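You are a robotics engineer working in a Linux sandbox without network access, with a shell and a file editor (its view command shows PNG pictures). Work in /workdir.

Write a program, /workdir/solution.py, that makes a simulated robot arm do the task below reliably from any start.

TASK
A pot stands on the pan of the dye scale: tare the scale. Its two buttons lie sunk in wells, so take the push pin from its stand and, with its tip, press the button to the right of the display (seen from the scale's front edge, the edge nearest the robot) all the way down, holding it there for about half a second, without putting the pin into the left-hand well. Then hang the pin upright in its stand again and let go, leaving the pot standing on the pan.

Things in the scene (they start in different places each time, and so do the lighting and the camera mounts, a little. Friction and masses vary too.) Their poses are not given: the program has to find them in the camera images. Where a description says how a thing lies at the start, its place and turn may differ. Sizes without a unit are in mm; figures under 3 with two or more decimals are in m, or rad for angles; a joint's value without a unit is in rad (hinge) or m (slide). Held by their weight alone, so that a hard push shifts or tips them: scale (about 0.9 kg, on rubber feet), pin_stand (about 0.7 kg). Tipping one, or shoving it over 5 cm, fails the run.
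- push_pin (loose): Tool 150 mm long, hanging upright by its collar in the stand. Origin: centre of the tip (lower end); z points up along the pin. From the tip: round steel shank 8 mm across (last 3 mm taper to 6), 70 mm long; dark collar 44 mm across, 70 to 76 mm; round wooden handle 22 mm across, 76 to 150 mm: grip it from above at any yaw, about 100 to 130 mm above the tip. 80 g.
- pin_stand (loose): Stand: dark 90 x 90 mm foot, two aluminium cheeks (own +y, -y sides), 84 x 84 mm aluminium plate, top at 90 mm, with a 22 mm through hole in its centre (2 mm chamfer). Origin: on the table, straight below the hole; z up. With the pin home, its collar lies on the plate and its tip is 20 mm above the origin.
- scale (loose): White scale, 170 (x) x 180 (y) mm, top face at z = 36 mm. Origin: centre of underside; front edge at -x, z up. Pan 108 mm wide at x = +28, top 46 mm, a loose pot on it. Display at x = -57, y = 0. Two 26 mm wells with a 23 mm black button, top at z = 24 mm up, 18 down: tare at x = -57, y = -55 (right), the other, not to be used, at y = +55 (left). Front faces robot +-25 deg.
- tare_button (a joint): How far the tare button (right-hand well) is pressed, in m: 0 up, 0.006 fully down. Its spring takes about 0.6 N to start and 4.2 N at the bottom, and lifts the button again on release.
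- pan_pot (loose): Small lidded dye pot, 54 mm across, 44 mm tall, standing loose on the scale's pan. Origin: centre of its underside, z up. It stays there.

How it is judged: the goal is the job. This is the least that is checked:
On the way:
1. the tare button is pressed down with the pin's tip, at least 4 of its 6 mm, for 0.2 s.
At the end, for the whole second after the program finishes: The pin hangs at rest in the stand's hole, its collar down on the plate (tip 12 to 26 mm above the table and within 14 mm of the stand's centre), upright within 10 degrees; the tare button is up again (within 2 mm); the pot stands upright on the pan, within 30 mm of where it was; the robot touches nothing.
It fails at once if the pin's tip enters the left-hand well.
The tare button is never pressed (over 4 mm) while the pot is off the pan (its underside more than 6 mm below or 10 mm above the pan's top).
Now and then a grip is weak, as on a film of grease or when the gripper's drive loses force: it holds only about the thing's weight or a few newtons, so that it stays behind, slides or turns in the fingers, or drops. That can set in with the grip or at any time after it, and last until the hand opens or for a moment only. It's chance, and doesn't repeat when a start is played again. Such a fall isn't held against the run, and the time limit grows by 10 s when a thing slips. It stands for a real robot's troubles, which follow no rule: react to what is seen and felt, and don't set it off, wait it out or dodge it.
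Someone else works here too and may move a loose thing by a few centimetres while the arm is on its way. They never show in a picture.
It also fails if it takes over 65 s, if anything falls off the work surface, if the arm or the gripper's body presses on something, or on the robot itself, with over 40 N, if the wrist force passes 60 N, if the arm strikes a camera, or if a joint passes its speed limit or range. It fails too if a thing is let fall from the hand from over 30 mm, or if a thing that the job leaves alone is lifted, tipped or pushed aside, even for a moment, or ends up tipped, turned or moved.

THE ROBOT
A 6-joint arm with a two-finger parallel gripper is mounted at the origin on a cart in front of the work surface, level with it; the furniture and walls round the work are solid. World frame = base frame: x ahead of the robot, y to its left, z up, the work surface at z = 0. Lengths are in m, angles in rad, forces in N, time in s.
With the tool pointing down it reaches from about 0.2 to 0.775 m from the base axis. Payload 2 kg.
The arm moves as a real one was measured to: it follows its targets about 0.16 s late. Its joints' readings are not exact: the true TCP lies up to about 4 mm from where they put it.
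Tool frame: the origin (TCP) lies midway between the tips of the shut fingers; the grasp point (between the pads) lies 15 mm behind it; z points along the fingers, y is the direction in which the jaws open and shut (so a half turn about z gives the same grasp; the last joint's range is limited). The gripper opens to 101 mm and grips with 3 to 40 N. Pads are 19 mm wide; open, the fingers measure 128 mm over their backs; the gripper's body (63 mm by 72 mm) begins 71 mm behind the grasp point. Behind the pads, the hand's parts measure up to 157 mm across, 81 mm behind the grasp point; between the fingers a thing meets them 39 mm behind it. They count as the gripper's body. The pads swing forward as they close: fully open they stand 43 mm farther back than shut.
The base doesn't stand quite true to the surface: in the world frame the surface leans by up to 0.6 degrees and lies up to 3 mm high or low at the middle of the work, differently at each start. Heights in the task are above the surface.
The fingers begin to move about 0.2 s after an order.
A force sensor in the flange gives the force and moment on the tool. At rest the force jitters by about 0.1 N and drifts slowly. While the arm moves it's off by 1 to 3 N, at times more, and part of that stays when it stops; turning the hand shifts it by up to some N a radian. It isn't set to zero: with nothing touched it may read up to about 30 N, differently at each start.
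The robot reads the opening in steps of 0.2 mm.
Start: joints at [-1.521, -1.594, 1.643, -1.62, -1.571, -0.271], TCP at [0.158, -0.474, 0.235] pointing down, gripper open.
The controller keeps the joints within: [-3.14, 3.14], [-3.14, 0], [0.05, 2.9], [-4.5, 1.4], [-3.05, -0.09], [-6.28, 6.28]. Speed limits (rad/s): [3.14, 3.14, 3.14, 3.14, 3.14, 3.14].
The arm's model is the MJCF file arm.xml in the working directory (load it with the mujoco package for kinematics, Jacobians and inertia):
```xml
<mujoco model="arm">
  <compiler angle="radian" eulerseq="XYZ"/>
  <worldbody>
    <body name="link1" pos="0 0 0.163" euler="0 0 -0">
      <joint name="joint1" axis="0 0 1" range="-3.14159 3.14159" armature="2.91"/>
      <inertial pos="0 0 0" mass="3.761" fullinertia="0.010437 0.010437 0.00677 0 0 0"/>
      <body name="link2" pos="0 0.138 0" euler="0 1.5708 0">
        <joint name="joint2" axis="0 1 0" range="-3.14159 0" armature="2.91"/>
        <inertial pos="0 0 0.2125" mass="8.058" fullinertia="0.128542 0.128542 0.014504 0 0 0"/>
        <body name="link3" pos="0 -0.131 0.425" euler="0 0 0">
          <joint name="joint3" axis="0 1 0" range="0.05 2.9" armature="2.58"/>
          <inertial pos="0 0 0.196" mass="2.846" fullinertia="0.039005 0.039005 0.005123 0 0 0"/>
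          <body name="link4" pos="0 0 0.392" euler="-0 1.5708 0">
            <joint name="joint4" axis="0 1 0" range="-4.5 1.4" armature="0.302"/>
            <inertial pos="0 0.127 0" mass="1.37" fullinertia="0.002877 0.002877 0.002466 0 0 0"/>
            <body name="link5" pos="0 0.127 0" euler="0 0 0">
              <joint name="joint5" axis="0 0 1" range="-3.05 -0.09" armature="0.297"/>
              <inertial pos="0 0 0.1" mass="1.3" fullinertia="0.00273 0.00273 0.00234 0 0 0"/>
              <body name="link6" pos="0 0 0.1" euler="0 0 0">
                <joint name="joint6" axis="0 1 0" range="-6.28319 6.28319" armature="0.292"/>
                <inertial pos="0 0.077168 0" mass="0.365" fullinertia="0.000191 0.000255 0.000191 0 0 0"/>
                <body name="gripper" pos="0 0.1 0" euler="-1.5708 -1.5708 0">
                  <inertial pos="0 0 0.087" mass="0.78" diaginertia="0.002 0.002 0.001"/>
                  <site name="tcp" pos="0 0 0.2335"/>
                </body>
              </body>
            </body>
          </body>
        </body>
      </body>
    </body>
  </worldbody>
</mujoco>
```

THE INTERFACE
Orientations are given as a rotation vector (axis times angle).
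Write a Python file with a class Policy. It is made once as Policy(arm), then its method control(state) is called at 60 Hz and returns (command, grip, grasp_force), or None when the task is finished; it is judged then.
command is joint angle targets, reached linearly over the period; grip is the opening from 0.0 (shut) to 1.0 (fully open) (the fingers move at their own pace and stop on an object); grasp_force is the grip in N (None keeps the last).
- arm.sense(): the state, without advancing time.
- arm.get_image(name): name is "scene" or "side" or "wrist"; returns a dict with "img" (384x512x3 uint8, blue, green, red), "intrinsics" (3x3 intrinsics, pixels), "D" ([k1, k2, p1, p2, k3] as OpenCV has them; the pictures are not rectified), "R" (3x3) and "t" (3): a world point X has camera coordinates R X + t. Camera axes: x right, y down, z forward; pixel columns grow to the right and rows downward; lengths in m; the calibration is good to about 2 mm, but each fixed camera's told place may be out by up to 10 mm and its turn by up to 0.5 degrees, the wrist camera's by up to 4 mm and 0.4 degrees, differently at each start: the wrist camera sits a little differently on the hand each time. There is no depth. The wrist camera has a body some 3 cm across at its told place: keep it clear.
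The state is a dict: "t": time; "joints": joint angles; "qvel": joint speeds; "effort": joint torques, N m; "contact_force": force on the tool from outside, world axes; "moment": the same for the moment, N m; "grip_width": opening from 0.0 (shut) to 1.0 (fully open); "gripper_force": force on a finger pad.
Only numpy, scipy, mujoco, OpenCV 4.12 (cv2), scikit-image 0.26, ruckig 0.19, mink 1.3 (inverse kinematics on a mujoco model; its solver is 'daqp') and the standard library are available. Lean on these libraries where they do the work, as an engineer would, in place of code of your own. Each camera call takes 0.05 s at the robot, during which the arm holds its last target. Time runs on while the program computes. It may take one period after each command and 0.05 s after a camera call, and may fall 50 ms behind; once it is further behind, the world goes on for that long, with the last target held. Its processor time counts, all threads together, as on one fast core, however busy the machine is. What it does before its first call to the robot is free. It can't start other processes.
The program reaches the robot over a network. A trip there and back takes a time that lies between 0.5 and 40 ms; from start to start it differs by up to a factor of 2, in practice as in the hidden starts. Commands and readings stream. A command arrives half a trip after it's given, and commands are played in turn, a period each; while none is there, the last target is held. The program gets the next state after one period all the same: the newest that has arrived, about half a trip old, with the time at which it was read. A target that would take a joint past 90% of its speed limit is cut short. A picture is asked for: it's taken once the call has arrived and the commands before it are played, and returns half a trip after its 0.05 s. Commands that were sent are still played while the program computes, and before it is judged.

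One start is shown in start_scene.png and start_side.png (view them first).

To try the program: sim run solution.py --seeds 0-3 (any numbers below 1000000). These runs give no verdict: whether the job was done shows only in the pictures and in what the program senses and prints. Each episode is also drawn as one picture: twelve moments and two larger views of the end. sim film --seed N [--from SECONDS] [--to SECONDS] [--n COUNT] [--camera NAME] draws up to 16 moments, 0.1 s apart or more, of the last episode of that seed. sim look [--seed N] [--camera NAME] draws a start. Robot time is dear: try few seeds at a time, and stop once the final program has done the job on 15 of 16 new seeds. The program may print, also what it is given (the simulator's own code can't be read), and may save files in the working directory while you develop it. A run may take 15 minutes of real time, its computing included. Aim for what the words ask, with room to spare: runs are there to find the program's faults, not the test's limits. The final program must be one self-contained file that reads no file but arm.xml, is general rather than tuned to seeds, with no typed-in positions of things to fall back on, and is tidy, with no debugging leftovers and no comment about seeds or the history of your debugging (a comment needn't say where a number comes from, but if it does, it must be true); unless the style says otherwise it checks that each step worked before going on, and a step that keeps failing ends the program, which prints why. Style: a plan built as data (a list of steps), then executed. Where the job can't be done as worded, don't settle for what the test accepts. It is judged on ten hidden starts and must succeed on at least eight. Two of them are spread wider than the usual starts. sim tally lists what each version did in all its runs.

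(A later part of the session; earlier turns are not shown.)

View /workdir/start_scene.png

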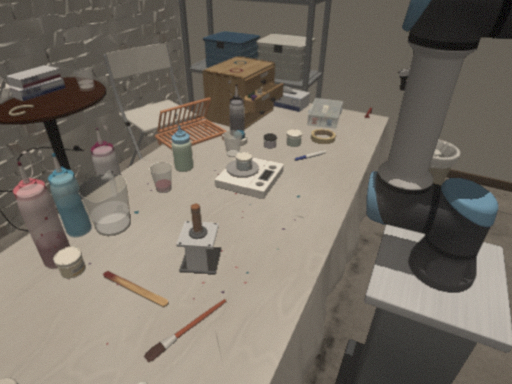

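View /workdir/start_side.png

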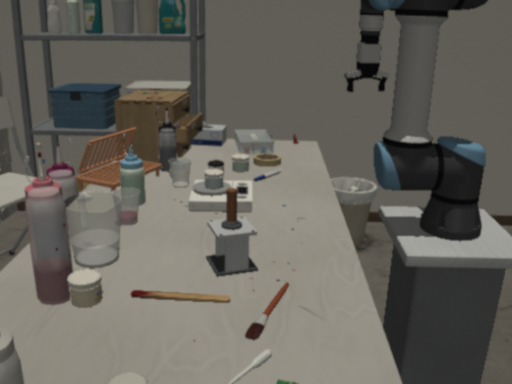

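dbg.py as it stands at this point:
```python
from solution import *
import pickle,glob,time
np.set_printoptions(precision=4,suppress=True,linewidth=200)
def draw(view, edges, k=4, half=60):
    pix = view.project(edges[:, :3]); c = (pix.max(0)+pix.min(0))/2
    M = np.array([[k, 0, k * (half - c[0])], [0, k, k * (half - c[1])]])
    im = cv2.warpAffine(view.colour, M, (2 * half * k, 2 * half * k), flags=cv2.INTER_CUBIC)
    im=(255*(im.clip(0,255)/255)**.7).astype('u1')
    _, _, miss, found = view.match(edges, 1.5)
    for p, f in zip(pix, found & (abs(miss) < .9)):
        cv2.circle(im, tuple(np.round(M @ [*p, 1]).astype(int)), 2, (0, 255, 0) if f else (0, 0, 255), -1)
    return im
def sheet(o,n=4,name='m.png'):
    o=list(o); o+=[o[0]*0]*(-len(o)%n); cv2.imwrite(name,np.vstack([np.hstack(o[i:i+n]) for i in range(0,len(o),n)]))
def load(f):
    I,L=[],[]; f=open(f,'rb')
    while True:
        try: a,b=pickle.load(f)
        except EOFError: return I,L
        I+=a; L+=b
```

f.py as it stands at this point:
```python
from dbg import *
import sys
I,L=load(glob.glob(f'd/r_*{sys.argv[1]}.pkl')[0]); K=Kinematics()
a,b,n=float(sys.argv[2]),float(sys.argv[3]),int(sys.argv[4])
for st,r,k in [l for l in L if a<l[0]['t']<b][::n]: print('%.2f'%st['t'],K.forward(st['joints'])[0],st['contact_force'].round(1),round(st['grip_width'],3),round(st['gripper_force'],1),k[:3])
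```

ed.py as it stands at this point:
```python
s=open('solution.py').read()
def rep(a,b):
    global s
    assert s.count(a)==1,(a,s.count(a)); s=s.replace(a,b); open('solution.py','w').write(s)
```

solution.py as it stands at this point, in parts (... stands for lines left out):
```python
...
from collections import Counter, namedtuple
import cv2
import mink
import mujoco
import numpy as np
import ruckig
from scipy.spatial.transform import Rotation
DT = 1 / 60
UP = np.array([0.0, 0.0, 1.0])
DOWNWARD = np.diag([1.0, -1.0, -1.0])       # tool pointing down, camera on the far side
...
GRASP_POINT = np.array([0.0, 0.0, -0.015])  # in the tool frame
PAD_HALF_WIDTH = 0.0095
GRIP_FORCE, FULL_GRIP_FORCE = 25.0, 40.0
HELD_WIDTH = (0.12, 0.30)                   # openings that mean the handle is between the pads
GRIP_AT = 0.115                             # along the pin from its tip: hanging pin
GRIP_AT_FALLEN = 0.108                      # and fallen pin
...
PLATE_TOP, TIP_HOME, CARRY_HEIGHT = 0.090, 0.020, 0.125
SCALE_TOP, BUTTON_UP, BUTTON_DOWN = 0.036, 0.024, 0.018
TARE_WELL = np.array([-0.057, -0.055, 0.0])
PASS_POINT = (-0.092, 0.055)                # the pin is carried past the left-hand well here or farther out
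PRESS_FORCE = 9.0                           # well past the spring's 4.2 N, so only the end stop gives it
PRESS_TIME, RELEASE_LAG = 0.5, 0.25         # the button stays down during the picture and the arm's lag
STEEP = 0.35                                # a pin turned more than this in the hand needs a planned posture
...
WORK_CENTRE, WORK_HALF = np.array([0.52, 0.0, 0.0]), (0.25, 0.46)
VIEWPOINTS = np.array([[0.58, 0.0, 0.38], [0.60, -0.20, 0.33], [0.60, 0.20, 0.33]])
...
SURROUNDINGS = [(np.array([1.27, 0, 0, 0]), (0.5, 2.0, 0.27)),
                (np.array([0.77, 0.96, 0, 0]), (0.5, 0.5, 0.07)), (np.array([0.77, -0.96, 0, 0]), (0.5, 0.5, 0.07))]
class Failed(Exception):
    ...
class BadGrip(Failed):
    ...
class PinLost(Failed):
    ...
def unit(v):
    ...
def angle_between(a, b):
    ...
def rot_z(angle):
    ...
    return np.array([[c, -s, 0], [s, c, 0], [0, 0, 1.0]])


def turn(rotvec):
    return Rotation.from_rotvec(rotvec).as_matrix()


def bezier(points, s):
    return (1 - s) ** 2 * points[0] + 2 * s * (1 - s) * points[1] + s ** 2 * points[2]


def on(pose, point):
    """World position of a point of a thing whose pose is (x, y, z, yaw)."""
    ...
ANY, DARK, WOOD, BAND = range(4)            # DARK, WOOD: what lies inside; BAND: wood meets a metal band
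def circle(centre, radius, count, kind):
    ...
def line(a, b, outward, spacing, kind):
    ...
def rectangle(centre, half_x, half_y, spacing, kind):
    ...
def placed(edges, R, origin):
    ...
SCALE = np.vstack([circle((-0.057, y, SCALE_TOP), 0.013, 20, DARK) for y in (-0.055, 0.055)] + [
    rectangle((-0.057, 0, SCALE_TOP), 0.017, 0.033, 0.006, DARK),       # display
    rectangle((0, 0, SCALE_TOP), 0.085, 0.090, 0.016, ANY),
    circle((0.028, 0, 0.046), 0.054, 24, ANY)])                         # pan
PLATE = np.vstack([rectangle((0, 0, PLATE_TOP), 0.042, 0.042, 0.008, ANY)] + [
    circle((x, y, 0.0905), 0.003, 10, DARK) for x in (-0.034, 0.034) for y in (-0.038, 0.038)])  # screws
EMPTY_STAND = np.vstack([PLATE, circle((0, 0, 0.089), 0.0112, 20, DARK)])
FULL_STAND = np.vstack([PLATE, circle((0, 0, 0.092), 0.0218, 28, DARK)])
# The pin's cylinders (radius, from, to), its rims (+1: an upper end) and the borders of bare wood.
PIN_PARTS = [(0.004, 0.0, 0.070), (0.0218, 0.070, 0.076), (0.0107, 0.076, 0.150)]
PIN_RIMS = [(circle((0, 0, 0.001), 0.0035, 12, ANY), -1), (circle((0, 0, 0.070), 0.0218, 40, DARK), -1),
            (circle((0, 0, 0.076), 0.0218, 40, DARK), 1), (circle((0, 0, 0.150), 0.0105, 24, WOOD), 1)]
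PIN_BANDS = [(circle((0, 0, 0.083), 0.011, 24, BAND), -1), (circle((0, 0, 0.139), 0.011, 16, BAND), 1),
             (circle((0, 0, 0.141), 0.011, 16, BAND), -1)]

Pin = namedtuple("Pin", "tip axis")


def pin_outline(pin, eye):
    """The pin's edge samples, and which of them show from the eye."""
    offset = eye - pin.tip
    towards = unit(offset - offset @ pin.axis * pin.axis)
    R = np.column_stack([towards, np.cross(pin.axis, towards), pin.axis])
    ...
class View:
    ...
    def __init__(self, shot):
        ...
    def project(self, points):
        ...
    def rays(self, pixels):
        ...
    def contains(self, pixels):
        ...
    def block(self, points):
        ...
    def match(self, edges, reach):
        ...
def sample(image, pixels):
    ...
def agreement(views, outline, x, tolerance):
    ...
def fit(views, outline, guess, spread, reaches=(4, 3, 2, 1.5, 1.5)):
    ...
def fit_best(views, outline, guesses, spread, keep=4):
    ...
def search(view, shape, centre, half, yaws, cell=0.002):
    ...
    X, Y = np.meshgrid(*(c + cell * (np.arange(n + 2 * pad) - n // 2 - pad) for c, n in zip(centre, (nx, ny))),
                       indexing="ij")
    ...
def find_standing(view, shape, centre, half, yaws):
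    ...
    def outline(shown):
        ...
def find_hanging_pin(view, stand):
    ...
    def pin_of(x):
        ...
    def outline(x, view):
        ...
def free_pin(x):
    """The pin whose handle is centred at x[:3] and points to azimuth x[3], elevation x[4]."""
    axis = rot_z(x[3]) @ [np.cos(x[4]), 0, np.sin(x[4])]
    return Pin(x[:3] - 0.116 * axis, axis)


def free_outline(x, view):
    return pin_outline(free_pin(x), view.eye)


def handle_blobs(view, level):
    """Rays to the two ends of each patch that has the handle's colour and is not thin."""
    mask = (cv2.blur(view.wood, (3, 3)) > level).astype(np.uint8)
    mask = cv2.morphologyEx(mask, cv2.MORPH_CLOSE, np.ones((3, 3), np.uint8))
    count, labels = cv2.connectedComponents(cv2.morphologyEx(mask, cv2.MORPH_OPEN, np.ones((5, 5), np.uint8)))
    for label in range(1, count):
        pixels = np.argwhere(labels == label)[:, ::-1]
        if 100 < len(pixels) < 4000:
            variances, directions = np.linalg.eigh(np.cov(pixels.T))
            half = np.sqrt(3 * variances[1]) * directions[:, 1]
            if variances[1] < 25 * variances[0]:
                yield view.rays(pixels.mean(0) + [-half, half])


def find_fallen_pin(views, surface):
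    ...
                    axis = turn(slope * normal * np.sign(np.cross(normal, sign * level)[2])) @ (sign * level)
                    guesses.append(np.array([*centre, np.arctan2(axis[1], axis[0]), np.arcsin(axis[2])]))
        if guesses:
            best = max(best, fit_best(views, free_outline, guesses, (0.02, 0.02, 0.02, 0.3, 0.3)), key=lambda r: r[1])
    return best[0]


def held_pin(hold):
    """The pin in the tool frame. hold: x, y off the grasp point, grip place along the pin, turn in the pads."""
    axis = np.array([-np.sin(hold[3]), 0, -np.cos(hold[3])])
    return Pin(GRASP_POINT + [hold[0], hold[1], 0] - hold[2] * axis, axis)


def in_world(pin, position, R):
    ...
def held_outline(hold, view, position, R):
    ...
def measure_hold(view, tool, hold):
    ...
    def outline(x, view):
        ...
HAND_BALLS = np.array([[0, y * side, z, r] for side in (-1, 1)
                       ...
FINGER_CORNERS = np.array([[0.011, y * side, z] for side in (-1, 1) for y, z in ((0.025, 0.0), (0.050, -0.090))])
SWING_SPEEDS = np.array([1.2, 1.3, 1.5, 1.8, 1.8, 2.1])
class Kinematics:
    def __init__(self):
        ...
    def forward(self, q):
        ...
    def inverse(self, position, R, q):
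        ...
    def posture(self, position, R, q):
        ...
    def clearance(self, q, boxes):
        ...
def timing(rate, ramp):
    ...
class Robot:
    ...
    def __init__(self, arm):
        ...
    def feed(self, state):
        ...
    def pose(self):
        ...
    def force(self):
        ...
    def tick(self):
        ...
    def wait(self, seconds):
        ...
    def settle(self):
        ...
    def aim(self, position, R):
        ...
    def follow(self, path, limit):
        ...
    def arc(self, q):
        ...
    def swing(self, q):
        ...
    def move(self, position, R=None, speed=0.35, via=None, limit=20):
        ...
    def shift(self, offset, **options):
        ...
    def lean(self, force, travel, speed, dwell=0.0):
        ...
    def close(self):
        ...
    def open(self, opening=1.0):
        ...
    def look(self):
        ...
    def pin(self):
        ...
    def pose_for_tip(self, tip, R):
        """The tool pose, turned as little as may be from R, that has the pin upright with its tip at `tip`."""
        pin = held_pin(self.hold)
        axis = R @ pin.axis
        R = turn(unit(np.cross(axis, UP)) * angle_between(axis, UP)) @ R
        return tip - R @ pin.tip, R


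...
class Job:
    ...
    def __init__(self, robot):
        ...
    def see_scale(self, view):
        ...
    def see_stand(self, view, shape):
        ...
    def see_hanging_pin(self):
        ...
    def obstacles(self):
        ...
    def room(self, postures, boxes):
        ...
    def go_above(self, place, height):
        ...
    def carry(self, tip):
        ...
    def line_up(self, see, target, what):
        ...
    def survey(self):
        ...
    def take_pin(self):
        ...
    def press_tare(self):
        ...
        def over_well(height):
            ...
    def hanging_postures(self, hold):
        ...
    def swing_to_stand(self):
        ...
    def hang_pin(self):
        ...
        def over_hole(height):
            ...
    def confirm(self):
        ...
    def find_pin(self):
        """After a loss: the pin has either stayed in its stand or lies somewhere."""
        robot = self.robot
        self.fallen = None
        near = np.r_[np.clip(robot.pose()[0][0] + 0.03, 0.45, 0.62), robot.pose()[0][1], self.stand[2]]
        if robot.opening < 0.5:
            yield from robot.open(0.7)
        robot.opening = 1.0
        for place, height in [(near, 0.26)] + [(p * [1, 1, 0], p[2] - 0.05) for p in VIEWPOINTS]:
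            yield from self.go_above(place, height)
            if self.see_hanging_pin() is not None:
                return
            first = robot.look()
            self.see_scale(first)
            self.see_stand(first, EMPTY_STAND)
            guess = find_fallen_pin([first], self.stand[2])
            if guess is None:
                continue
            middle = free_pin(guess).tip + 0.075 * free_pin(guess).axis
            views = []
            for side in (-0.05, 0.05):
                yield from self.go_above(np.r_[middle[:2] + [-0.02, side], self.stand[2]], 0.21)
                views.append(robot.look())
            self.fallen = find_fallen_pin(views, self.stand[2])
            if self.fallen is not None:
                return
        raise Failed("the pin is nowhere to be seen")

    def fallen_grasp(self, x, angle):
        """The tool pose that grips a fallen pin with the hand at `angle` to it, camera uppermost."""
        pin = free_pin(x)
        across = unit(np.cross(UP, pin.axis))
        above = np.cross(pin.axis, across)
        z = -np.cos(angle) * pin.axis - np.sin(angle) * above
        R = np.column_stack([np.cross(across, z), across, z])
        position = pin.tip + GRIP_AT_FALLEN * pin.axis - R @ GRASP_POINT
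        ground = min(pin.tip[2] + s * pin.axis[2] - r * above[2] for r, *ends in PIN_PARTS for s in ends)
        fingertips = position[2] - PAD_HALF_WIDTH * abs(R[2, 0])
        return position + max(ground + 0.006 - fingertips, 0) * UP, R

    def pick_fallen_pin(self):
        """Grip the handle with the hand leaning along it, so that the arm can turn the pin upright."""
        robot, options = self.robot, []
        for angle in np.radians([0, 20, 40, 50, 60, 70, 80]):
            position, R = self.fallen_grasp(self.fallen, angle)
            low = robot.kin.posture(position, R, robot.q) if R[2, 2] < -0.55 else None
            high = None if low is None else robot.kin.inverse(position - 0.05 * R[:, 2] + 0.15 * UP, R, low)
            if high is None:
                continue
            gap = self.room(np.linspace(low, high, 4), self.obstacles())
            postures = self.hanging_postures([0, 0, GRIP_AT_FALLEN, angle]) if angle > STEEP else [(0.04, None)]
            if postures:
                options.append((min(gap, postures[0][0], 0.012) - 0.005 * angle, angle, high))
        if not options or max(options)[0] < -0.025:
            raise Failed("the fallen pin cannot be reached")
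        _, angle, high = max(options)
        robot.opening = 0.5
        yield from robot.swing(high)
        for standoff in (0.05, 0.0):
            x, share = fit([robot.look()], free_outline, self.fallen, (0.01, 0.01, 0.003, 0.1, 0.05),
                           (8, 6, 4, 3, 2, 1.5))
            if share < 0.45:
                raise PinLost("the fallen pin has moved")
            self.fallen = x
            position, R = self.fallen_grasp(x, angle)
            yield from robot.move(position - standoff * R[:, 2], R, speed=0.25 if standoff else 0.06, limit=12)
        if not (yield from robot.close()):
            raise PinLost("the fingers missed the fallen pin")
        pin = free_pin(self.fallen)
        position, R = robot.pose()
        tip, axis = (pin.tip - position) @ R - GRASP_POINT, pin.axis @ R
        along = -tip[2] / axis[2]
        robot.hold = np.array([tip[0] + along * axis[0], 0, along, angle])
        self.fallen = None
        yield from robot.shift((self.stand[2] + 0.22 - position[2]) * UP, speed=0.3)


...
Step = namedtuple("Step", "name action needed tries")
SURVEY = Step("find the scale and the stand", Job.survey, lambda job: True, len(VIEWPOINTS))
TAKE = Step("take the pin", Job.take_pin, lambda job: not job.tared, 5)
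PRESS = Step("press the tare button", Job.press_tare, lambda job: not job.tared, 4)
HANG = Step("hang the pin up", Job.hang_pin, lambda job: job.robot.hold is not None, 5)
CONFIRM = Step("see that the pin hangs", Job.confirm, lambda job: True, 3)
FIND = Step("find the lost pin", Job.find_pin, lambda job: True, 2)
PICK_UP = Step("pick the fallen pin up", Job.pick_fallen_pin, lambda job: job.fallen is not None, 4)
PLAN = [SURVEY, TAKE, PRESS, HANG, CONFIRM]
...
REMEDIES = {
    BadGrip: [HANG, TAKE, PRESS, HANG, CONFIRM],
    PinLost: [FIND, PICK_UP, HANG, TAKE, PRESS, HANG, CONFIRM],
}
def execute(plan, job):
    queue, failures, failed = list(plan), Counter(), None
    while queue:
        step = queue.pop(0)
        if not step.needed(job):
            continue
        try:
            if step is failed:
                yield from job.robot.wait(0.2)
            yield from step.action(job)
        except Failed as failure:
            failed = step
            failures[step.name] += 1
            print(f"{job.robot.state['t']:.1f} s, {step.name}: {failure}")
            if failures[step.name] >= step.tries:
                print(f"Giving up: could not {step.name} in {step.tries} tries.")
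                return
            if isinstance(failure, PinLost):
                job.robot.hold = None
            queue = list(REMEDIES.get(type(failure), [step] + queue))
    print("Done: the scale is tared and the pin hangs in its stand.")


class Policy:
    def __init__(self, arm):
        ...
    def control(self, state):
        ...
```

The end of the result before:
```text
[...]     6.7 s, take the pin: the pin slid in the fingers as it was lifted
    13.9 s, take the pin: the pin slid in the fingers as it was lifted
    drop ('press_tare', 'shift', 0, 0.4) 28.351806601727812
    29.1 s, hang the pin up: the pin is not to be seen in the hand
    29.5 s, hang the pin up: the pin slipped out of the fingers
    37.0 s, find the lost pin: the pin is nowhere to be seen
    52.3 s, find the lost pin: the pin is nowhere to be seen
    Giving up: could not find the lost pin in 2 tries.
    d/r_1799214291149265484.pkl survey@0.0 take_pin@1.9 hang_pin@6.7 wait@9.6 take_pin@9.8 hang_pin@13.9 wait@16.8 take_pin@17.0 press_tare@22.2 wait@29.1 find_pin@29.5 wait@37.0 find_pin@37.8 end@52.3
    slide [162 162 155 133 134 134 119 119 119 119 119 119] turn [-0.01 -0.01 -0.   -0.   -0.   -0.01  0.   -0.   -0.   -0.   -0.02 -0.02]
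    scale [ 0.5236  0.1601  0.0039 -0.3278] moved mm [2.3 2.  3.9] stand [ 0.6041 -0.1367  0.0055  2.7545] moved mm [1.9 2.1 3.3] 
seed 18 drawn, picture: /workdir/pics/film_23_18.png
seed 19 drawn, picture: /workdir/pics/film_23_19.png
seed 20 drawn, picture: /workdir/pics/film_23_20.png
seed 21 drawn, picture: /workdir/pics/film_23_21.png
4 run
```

```bash
cd /workdir; python - <<'E'
from dbg import *
o=[]
for f in ('061915024','071063778','064303518','149265484'):
    I,L=load(glob.glob(f'd/r_*{f}.pkl')[0]); F=[i for i in I if i['who']=='find_pin']; print([i['fallen'] for i in I[-1:]],len(F))
    o+=[i['img'] for i in (F*2)[:4]]
sheet(o)
E
python f.py 149265484 5.6 8 6; python f.py 149265484 12.8 15 6
```

View /workdir/m.png

```text
[None] 8
[None] 3
[None] 8
[None] 12
5.62 [ 0.6043 -0.1357  0.127 ] [-4.8  3.9 -0.3] 0.374 0.0 ['take_pin', 'close', 'tick']
5.72 [ 0.6043 -0.1357  0.127 ] [-5.   3.9 -0.6] 0.247 0.0 ['take_pin', 'close', 'tick']
5.82 [ 0.6044 -0.1358  0.1273] [-4.5  3.8  1.5] 0.208 22.1 ['take_pin', 'close', 'tick']
5.92 [ 0.6044 -0.1357  0.1274] [-4.8  3.9 -0.4] 0.208 21.9 ['take_pin', 'shift', 'move']
6.02 [ 0.6042 -0.1357  0.1276] [-4.9  3.6 -1.1] 0.217 3.9 ['take_pin', 'shift', 'move']
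6.12 [ 0.6041 -0.1356  0.1312] [-5.4  4.1 -1.8] 0.217 3.0 ['take_pin', 'shift', 'move']
6.22 [ 0.6042 -0.1357  0.141 ] [-5.5  3.8 -1.4] 0.217 3.0 ['take_pin', 'shift', 'move']
6.32 [ 0.6044 -0.1357  0.1545] [-5.7  3.3 -0.8] 0.217 2.7 ['take_pin', 'shift', 'move']
6.42 [ 0.6045 -0.1358  0.1652] [-5.3  4.2 -0.6] 0.215 2.8 ['take_pin', 'shift', 'move']
6.52 [ 0.6045 -0.1358  0.1701] [-5.   3.6 -0.3] 0.213 2.8 ['take_pin', 'shift', 'move']
6.62 [ 0.6043 -0.1357  0.1715] [-4.8  3.6 -1.1] 0.21 2.8 ['take_pin', 'shift', 'move']
7.15 [ 0.6043 -0.1357  0.172 ] [-5.   3.5 -0.9] 0.208 2.8 ['hang_pin', 'lean', 'tick']
7.25 [ 0.6043 -0.1357  0.1718] [-5.3  4.  -0.4] 0.208 3.2 ['hang_pin', 'lean', 'tick']
7.35 [ 0.6043 -0.1357  0.1712] [-5.2  3.4 -0.5] 0.21 3.1 ['hang_pin', 'lean', 'tick']
7.45 [ 0.6043 -0.1357  0.1704] [-5.   3.5 -0.6] 0.21 3.0 ['hang_pin', 'lean', 'tick']
7.55 [ 0.6043 -0.1357  0.1697] [-5.   3.5 -0.1] 0.213 3.0 ['hang_pin', 'lean', 'tick']
7.65 [ 0.6043 -0.1357  0.169 ] [-5.   3.4  0.2] 0.213 3.0 ['hang_pin', 'lean', 'tick']
7.75 [ 0.6043 -0.1357  0.1684] [-5.   3.7  0.3] 0.213 3.0 ['hang_pin', 'lean', 'tick']
7.85 [ 0.6043 -0.1357  0.1678] [-4.7  3.8  0.2] 0.213 3.0 ['hang_pin', 'lean', 'tick']
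7.95 [ 0.6043 -0.1357  0.1672] [-5.1  3.8 -0.2] 0.213 3.0 ['hang_pin', 'lean', 'tick']
12.82 [ 0.6043 -0.1369  0.1273] [-4.8  3.7  0. ] 0.512 0.0 ['take_pin', 'close', 'tick']
12.92 [ 0.6043 -0.1369  0.1273] [-4.8  3.8 -0.6] 0.352 0.0 ['take_pin', 'close', 'tick']
13.02 [ 0.6043 -0.1369  0.1273] [-4.7  4.6 -0.1] 0.227 0.0 ['take_pin', 'close', 'tick']
13.12 [ 0.6045 -0.137   0.1276] [-4.9  3.4  0.8] 0.208 22.1 ['take_pin', 'close', 'tick']
13.22 [ 0.6044 -0.1369  0.1276] [-5.1  3.3  0.1] 0.208 21.9 ['take_pin', 'shift', 'move']
13.32 [ 0.6042 -0.1369  0.1282] [-5.   3.4 -1.6] 0.217 4.9 ['take_pin', 'shift', 'move']
13.42 [ 0.6041 -0.1368  0.1326] [-4.8  4.3 -2.1] 0.217 4.6 ['take_pin', 'shift', 'move']
13.52 [ 0.6042 -0.1369  0.1434] [-5.   3.5 -2.8] 0.202 38.5 ['take_pin', 'shift', 'move']
13.62 [ 0.6045 -0.1369  0.1567] [-5.2  3.3 -0.9] 0.202 42.6 ['take_pin', 'shift', 'move']
13.72 [ 0.6046 -0.137   0.1663] [-5.3  3.3 -0.3] 0.202 42.6 ['take_pin', 'shift', 'move']
13.82 [ 0.6045 -0.137   0.1702] [-5.1  3.2 -1. ] 0.202 42.6 ['take_pin', 'shift', 'move']
13.92 [ 0.6044 -0.1369  0.1713] [-4.8  3.  -1.3] 0.202 42.6 ['take_pin', 'shift', 'move']
14.41 [ 0.6043 -0.1369  0.1718] [-4.7  3.3 -1.1] 0.202 42.6 ['hang_pin', 'shift', 'move']
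14.51 [ 0.6044 -0.1369  0.1712] [-4.6  3.9 -0.7] 0.202 42.6 ['hang_pin', 'shift', 'move']
14.61 [ 0.6044 -0.1369  0.1681] [-4.7  3.9 -1. ] 0.202 42.6 ['hang_pin', 'shift', 'move']
14.71 [ 0.6044 -0.1369  0.163 ] [-4.9  3.4 -0.9] 0.202 42.6 ['hang_pin', 'shift', 'move']
14.81 [ 0.6043 -0.1369  0.1573] [-5.5  3.4 -0.9] 0.202 42.6 ['hang_pin', 'shift', 'move']
14.91 [ 0.6043 -0.1369  0.1528] [-5.4  3.7 -0.9] 0.202 42.6 ['hang_pin', 'shift', 'move']
```

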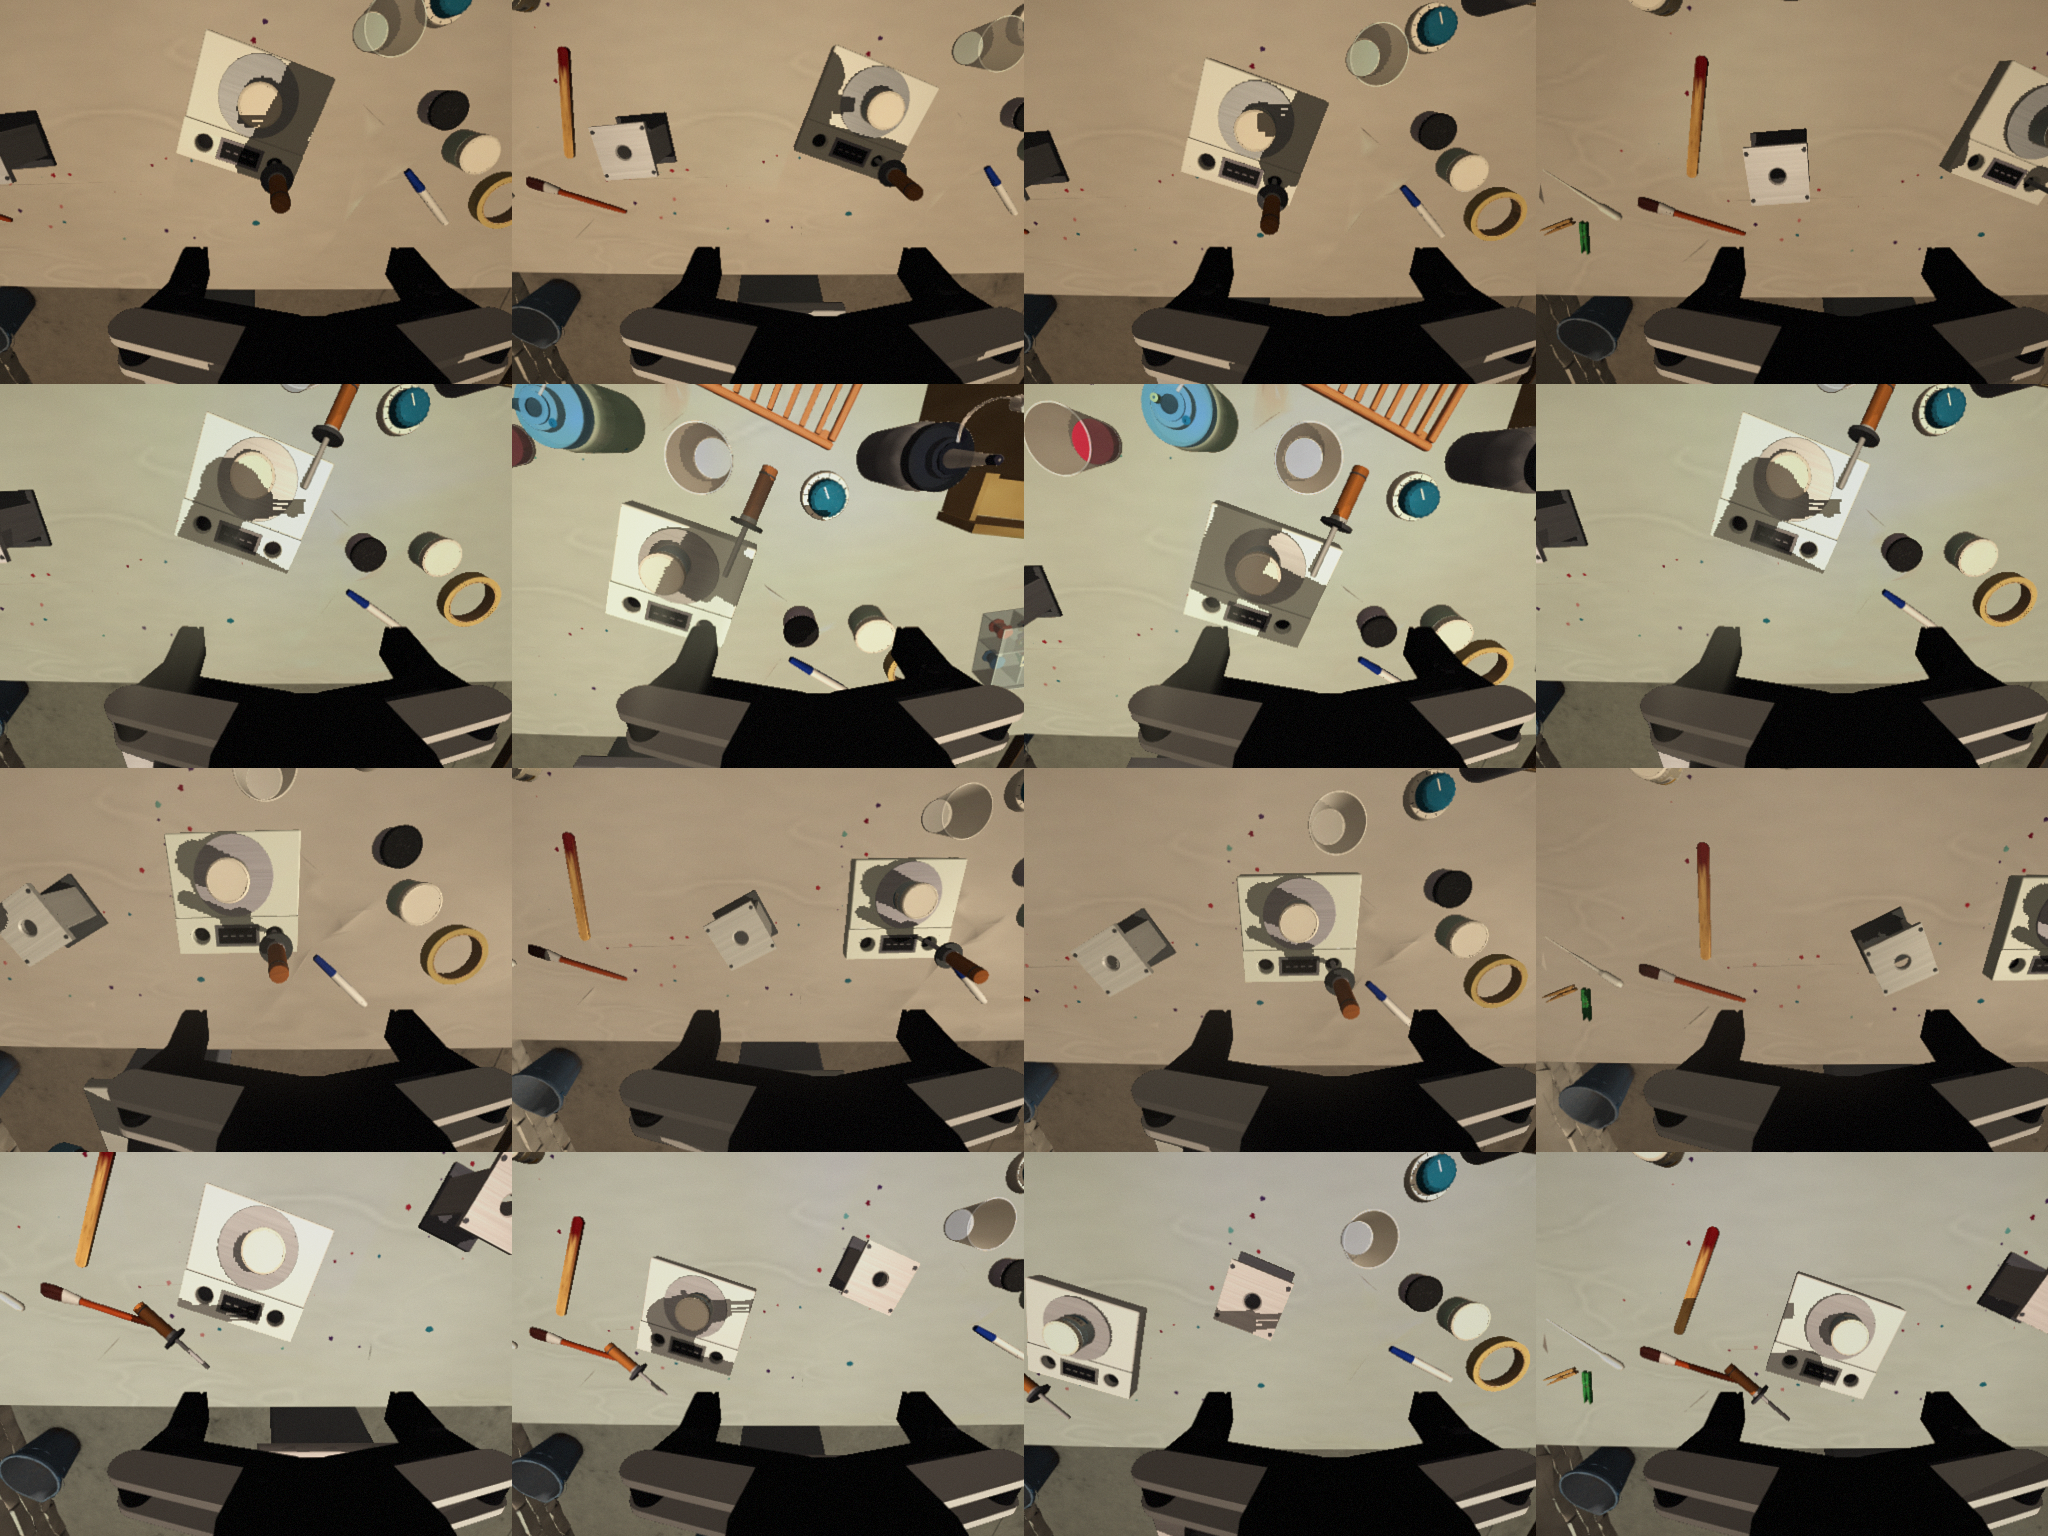

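```bash
cd /workdir; python - <<'E'
from ed import rep,s
a=s.index("def handle_blobs"); b=s.index("def held_pin(")
rep(s[a:b],'''def handle_patches(view, surface, count=5, cell=0.003):
    """The places on the surface that look most like the handle, as (centre, direction)."""
    X, Y = np.meshgrid(*(np.arange(c - h - 0.1, c + h + 0.1, cell) for c, h in zip(WORK_CENTRE, WORK_HALF)),
                       indexing="ij")
    pixels = view.project(np.dstack([X, Y, np.full_like(X, surface + 0.02)]))
    wood = (sample(cv2.blur(view.wood, (3, 3)), pixels) / 0.08 - 0.25).clip(0, 1) * view.contains(pixels)
    headings = np.radians(np.arange(0, 180, 10))
    u, v = cell * np.mgrid[-16:17, -16:17]
    scores = []
    for a in headings:
        along, across = np.abs(u * np.cos(a) + v * np.sin(a)), np.abs(v * np.cos(a) - u * np.sin(a))
        core = (along < 0.033) & (across < 0.010)
        ends = (along > 0.037) & (along < 0.047) & (across < 0.010)
        flanks = (along < 0.033) & (across > 0.013) & (across < 0.022)
        scores.append(cv2.filter2D(wood, -1, core / core.sum() - 0.5 * ends / ends.sum() - flanks / flanks.sum()))
    score, heading = np.max(scores, 0), headings[np.argmax(scores, 0)]
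    for _ in range(count):
        at = np.unravel_index(score.argmax(), score.shape)
        if score[at] < 0.2:
            return
        yield np.array([X[at], Y[at], surface + 0.02]), rot_z(heading[at])[:, 0]
        score[np.hypot(X - X[at], Y - Y[at]) < 0.04] = 0


def fallen_pin_guesses(view, scale):
    """Sets of guesses (see free_pin): first leaning in the tare well, then lying at each handle-like patch."""
    def guess(centre, axis):
        return np.array([*centre, np.arctan2(axis[1], axis[0]), np.arcsin(axis[2])])

    button = on(scale, TARE_WELL + BUTTON_UP * UP)
    leans = [(rot_z(a)[:, 0], b) for b in (0.15, 0.3, 0.45, 0.6) for a in np.arange(0, 2 * np.pi, 0.05 / b + 0.12)]
    axes = [(way, np.sin(b) * way + np.cos(b) * UP) for way, b in leans]
    yield [guess(button + 0.004 * way + HANDLE_MIDDLE * axis, axis) for way, axis in axes]
    for centre, direction in handle_patches(view, scale[2]):
        ray = (centre - view.eye) / (centre - view.eye)[2]
        steep = unit(np.cross(direction, np.cross(ray, direction)))
        yield [guess(centre + rise * ray, sign * np.cos(slope) * direction + np.sin(slope) * steep)
               for rise in (-0.004, 0.015, 0.035, 0.060, 0.090)
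               for sign in (-1, 1) for slope in (-0.6, -0.17, 0.25, 0.7)]


def find_fallen_pin(views, scale):
    """Parameters (see free_pin) of the pin wherever it has come to rest, or None."""
    best = None, 0.58
    for guesses in fallen_pin_guesses(views[-1], scale):
        best = max(best, fit_best(views, free_outline, guesses, (0.02, 0.02, 0.02, 0.5, 0.3)), key=lambda r: r[1])
        if best[1] > 0.75:
            break
    return best[0]


''')
rep("x[:3] - 0.116 * axis","x[:3] - HANDLE_MIDDLE * axis")
rep('\nPin = namedtuple','HANDLE_MIDDLE = 0.116\n\nPin = namedtuple')
rep("find_fallen_pin([first], self.stand[2])","find_fallen_pin([first], self.scale)")
rep("find_fallen_pin(views, self.stand[2])","find_fallen_pin(views, self.scale)")
rep('''            if step is failed:
                yield from job.robot.wait(0.2)
            yield from step.action(job)
''','''            if step is failed:
                yield from job.robot.settle()
            failed = None
            yield from step.action(job)
''')
rep('''        R = np.column_stack([np.cross(across, z), across, z])
''','''        R = np.column_stack([np.cross(across, z), across, z]) if angle else turn_onto(-UP, z) @ DOWNWARD
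''')
rep('''        axis = R @ pin.axis
        R = turn(unit(np.cross(axis, UP)) * angle_between(axis, UP)) @ R
''','''        R = turn_onto(R @ pin.axis, UP) @ R
''')
rep('''def bezier(''','''def turn_onto(a, b):
    return turn(unit(np.cross(a, b)) * angle_between(a, b))


def bezier(''')
rep("for angle in np.radians([0, 20, 40, 50, 60, 70, 80]):","for angle in np.radians([0, 25, 40, 50, 60, 70, 80]):")
rep("GRIP_AT_FALLEN * pin.axis - R @ GRASP_POINT","(GRIP_AT_FALLEN if angle else GRIP_AT) * pin.axis - R @ GRASP_POINT")
E
cat > t9.py <<'E'
from dbg import *
import solution
R=[]; fb=solution.fit_best
def spy(*a,**k):
    r=fb(*a,**k); R.append(round(r[1],2)); return r
solution.fit_best=spy
o=[]
for f in sorted(glob.glob('d/r_*')):
    I,L=load(f); F=[i for i in I if i['who']=='find_pin'][:4]
    if F: print(f)
    for im in F:
        v=View(im); R.clear(); t=time.process_time(); x=find_fallen_pin([v],im['scale']); print('   ',x,np.array(R),round(time.process_time()-t,2))
        if x is not None and '17992142' in f: e,s=free_outline(x,v); o.append(draw(v,e[s]))
sheet(o)
E
OMP_NUM_THREADS=1 python t9.py
```

View /workdir/m.png

```text
d/r_1799213964876132780.pkl
    [ 0.3518  0.2929  0.0056  0.6926 -0.1773] [0.22 0.93] 0.41
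    [ 0.3533  0.2944  0.0075  0.64   -0.0918] [0.2 0.9] 0.4
    [ 0.3535  0.2933  0.0094  0.6465 -0.1854] [0.14 0.96] 0.41
d/r_1799213964956898241.pkl
    [ 0.3851 -0.0108  0.0154  1.538   0.3052] [0.12 0.77] 0.41
    [ 0.3838 -0.0124  0.0134  1.7103 -0.1521] [0.15 0.85] 0.42
    [ 0.3861 -0.0114  0.0203  1.7431 -0.3366] [0.19 0.75] 0.41
    [ 0.3862 -0.0123  0.0159  1.7576 -0.1809] [0.18 0.6  0.11 0.13] 0.64
d/r_1799213965038983663.pkl
    None [0.19 0.41 0.32 0.39 0.44 0.4 ] 0.88
    None [0.22 0.46 0.31 0.35 0.42 0.27] 0.85
    None [0.22 0.41 0.35 0.35 0.45 0.27] 0.91
    None [0.19 0.42 0.36 0.34 0.42 0.29] 0.82
d/r_1799214147415464905.pkl
    [0.577  0.0605 0.014  1.852  0.0088] [0.27 0.9 ] 0.37
    [0.578  0.0615 0.0178 1.8244 0.3394] [0.31 0.74 0.32 0.25 0.15 0.23] 0.85
    [ 0.5782  0.0599  0.0155  1.893  -0.137 ] [0.23 0.9 ] 0.4
d/r_1799214147538181777.pkl
    None [0.13 0.57] 0.37
    [ 0.3884 -0.0779  0.0144 -1.5267 -0.1377] [0.21 0.91] 0.36
    [ 0.3878 -0.0803  0.0094 -1.5218 -0.1142] [0.08 0.93] 0.36
d/r_1799214291061915024.pkl
    None [0.29 0.55 0.49 0.52 0.42] 0.7
    None [0.39 0.42 0.39 0.48 0.56 0.37] 0.82
    None [0.34 0.42 0.47 0.37 0.25 0.21] 0.81
    None [0.28 0.42 0.3  0.49 0.29 0.35] 0.82
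d/r_1799214291064303518.pkl
    None [0.22 0.38 0.45 0.42 0.36] 0.69
    None [0.43 0.46 0.42 0.48 0.4  0.57] 0.81
    None [0.29 0.45 0.38 0.53 0.43 0.45] 0.81
    None [0.   0.35 0.39 0.48 0.27 0.37] 0.81
d/r_1799214291071063778.pkl
    [ 0.7623 -0.2937  0.0166 -0.4232 -0.2394] [0.18 0.88] 0.36
    [ 0.7601 -0.2905  0.021  -0.4342 -0.2644] [0.19 0.95] 0.36
    [ 0.7598 -0.2921  0.0202 -0.423  -0.2547] [0.15 0.86] 0.37
d/r_1799214291149265484.pkl
    [ 0.4401  0.3218  0.0119  0.8312 -0.1385] [0.19 0.89] 0.35
    [ 0.4367  0.3249  0.0065  0.8475 -0.161 ] [0.26 0.31 0.42 0.82] 0.59
    None [0.28 0.36 0.33 0.37 0.34 0.17] 0.82
    [ 0.4393  0.32    0.0137  0.8668 -0.1982] [0.16 0.93] 0.36
```

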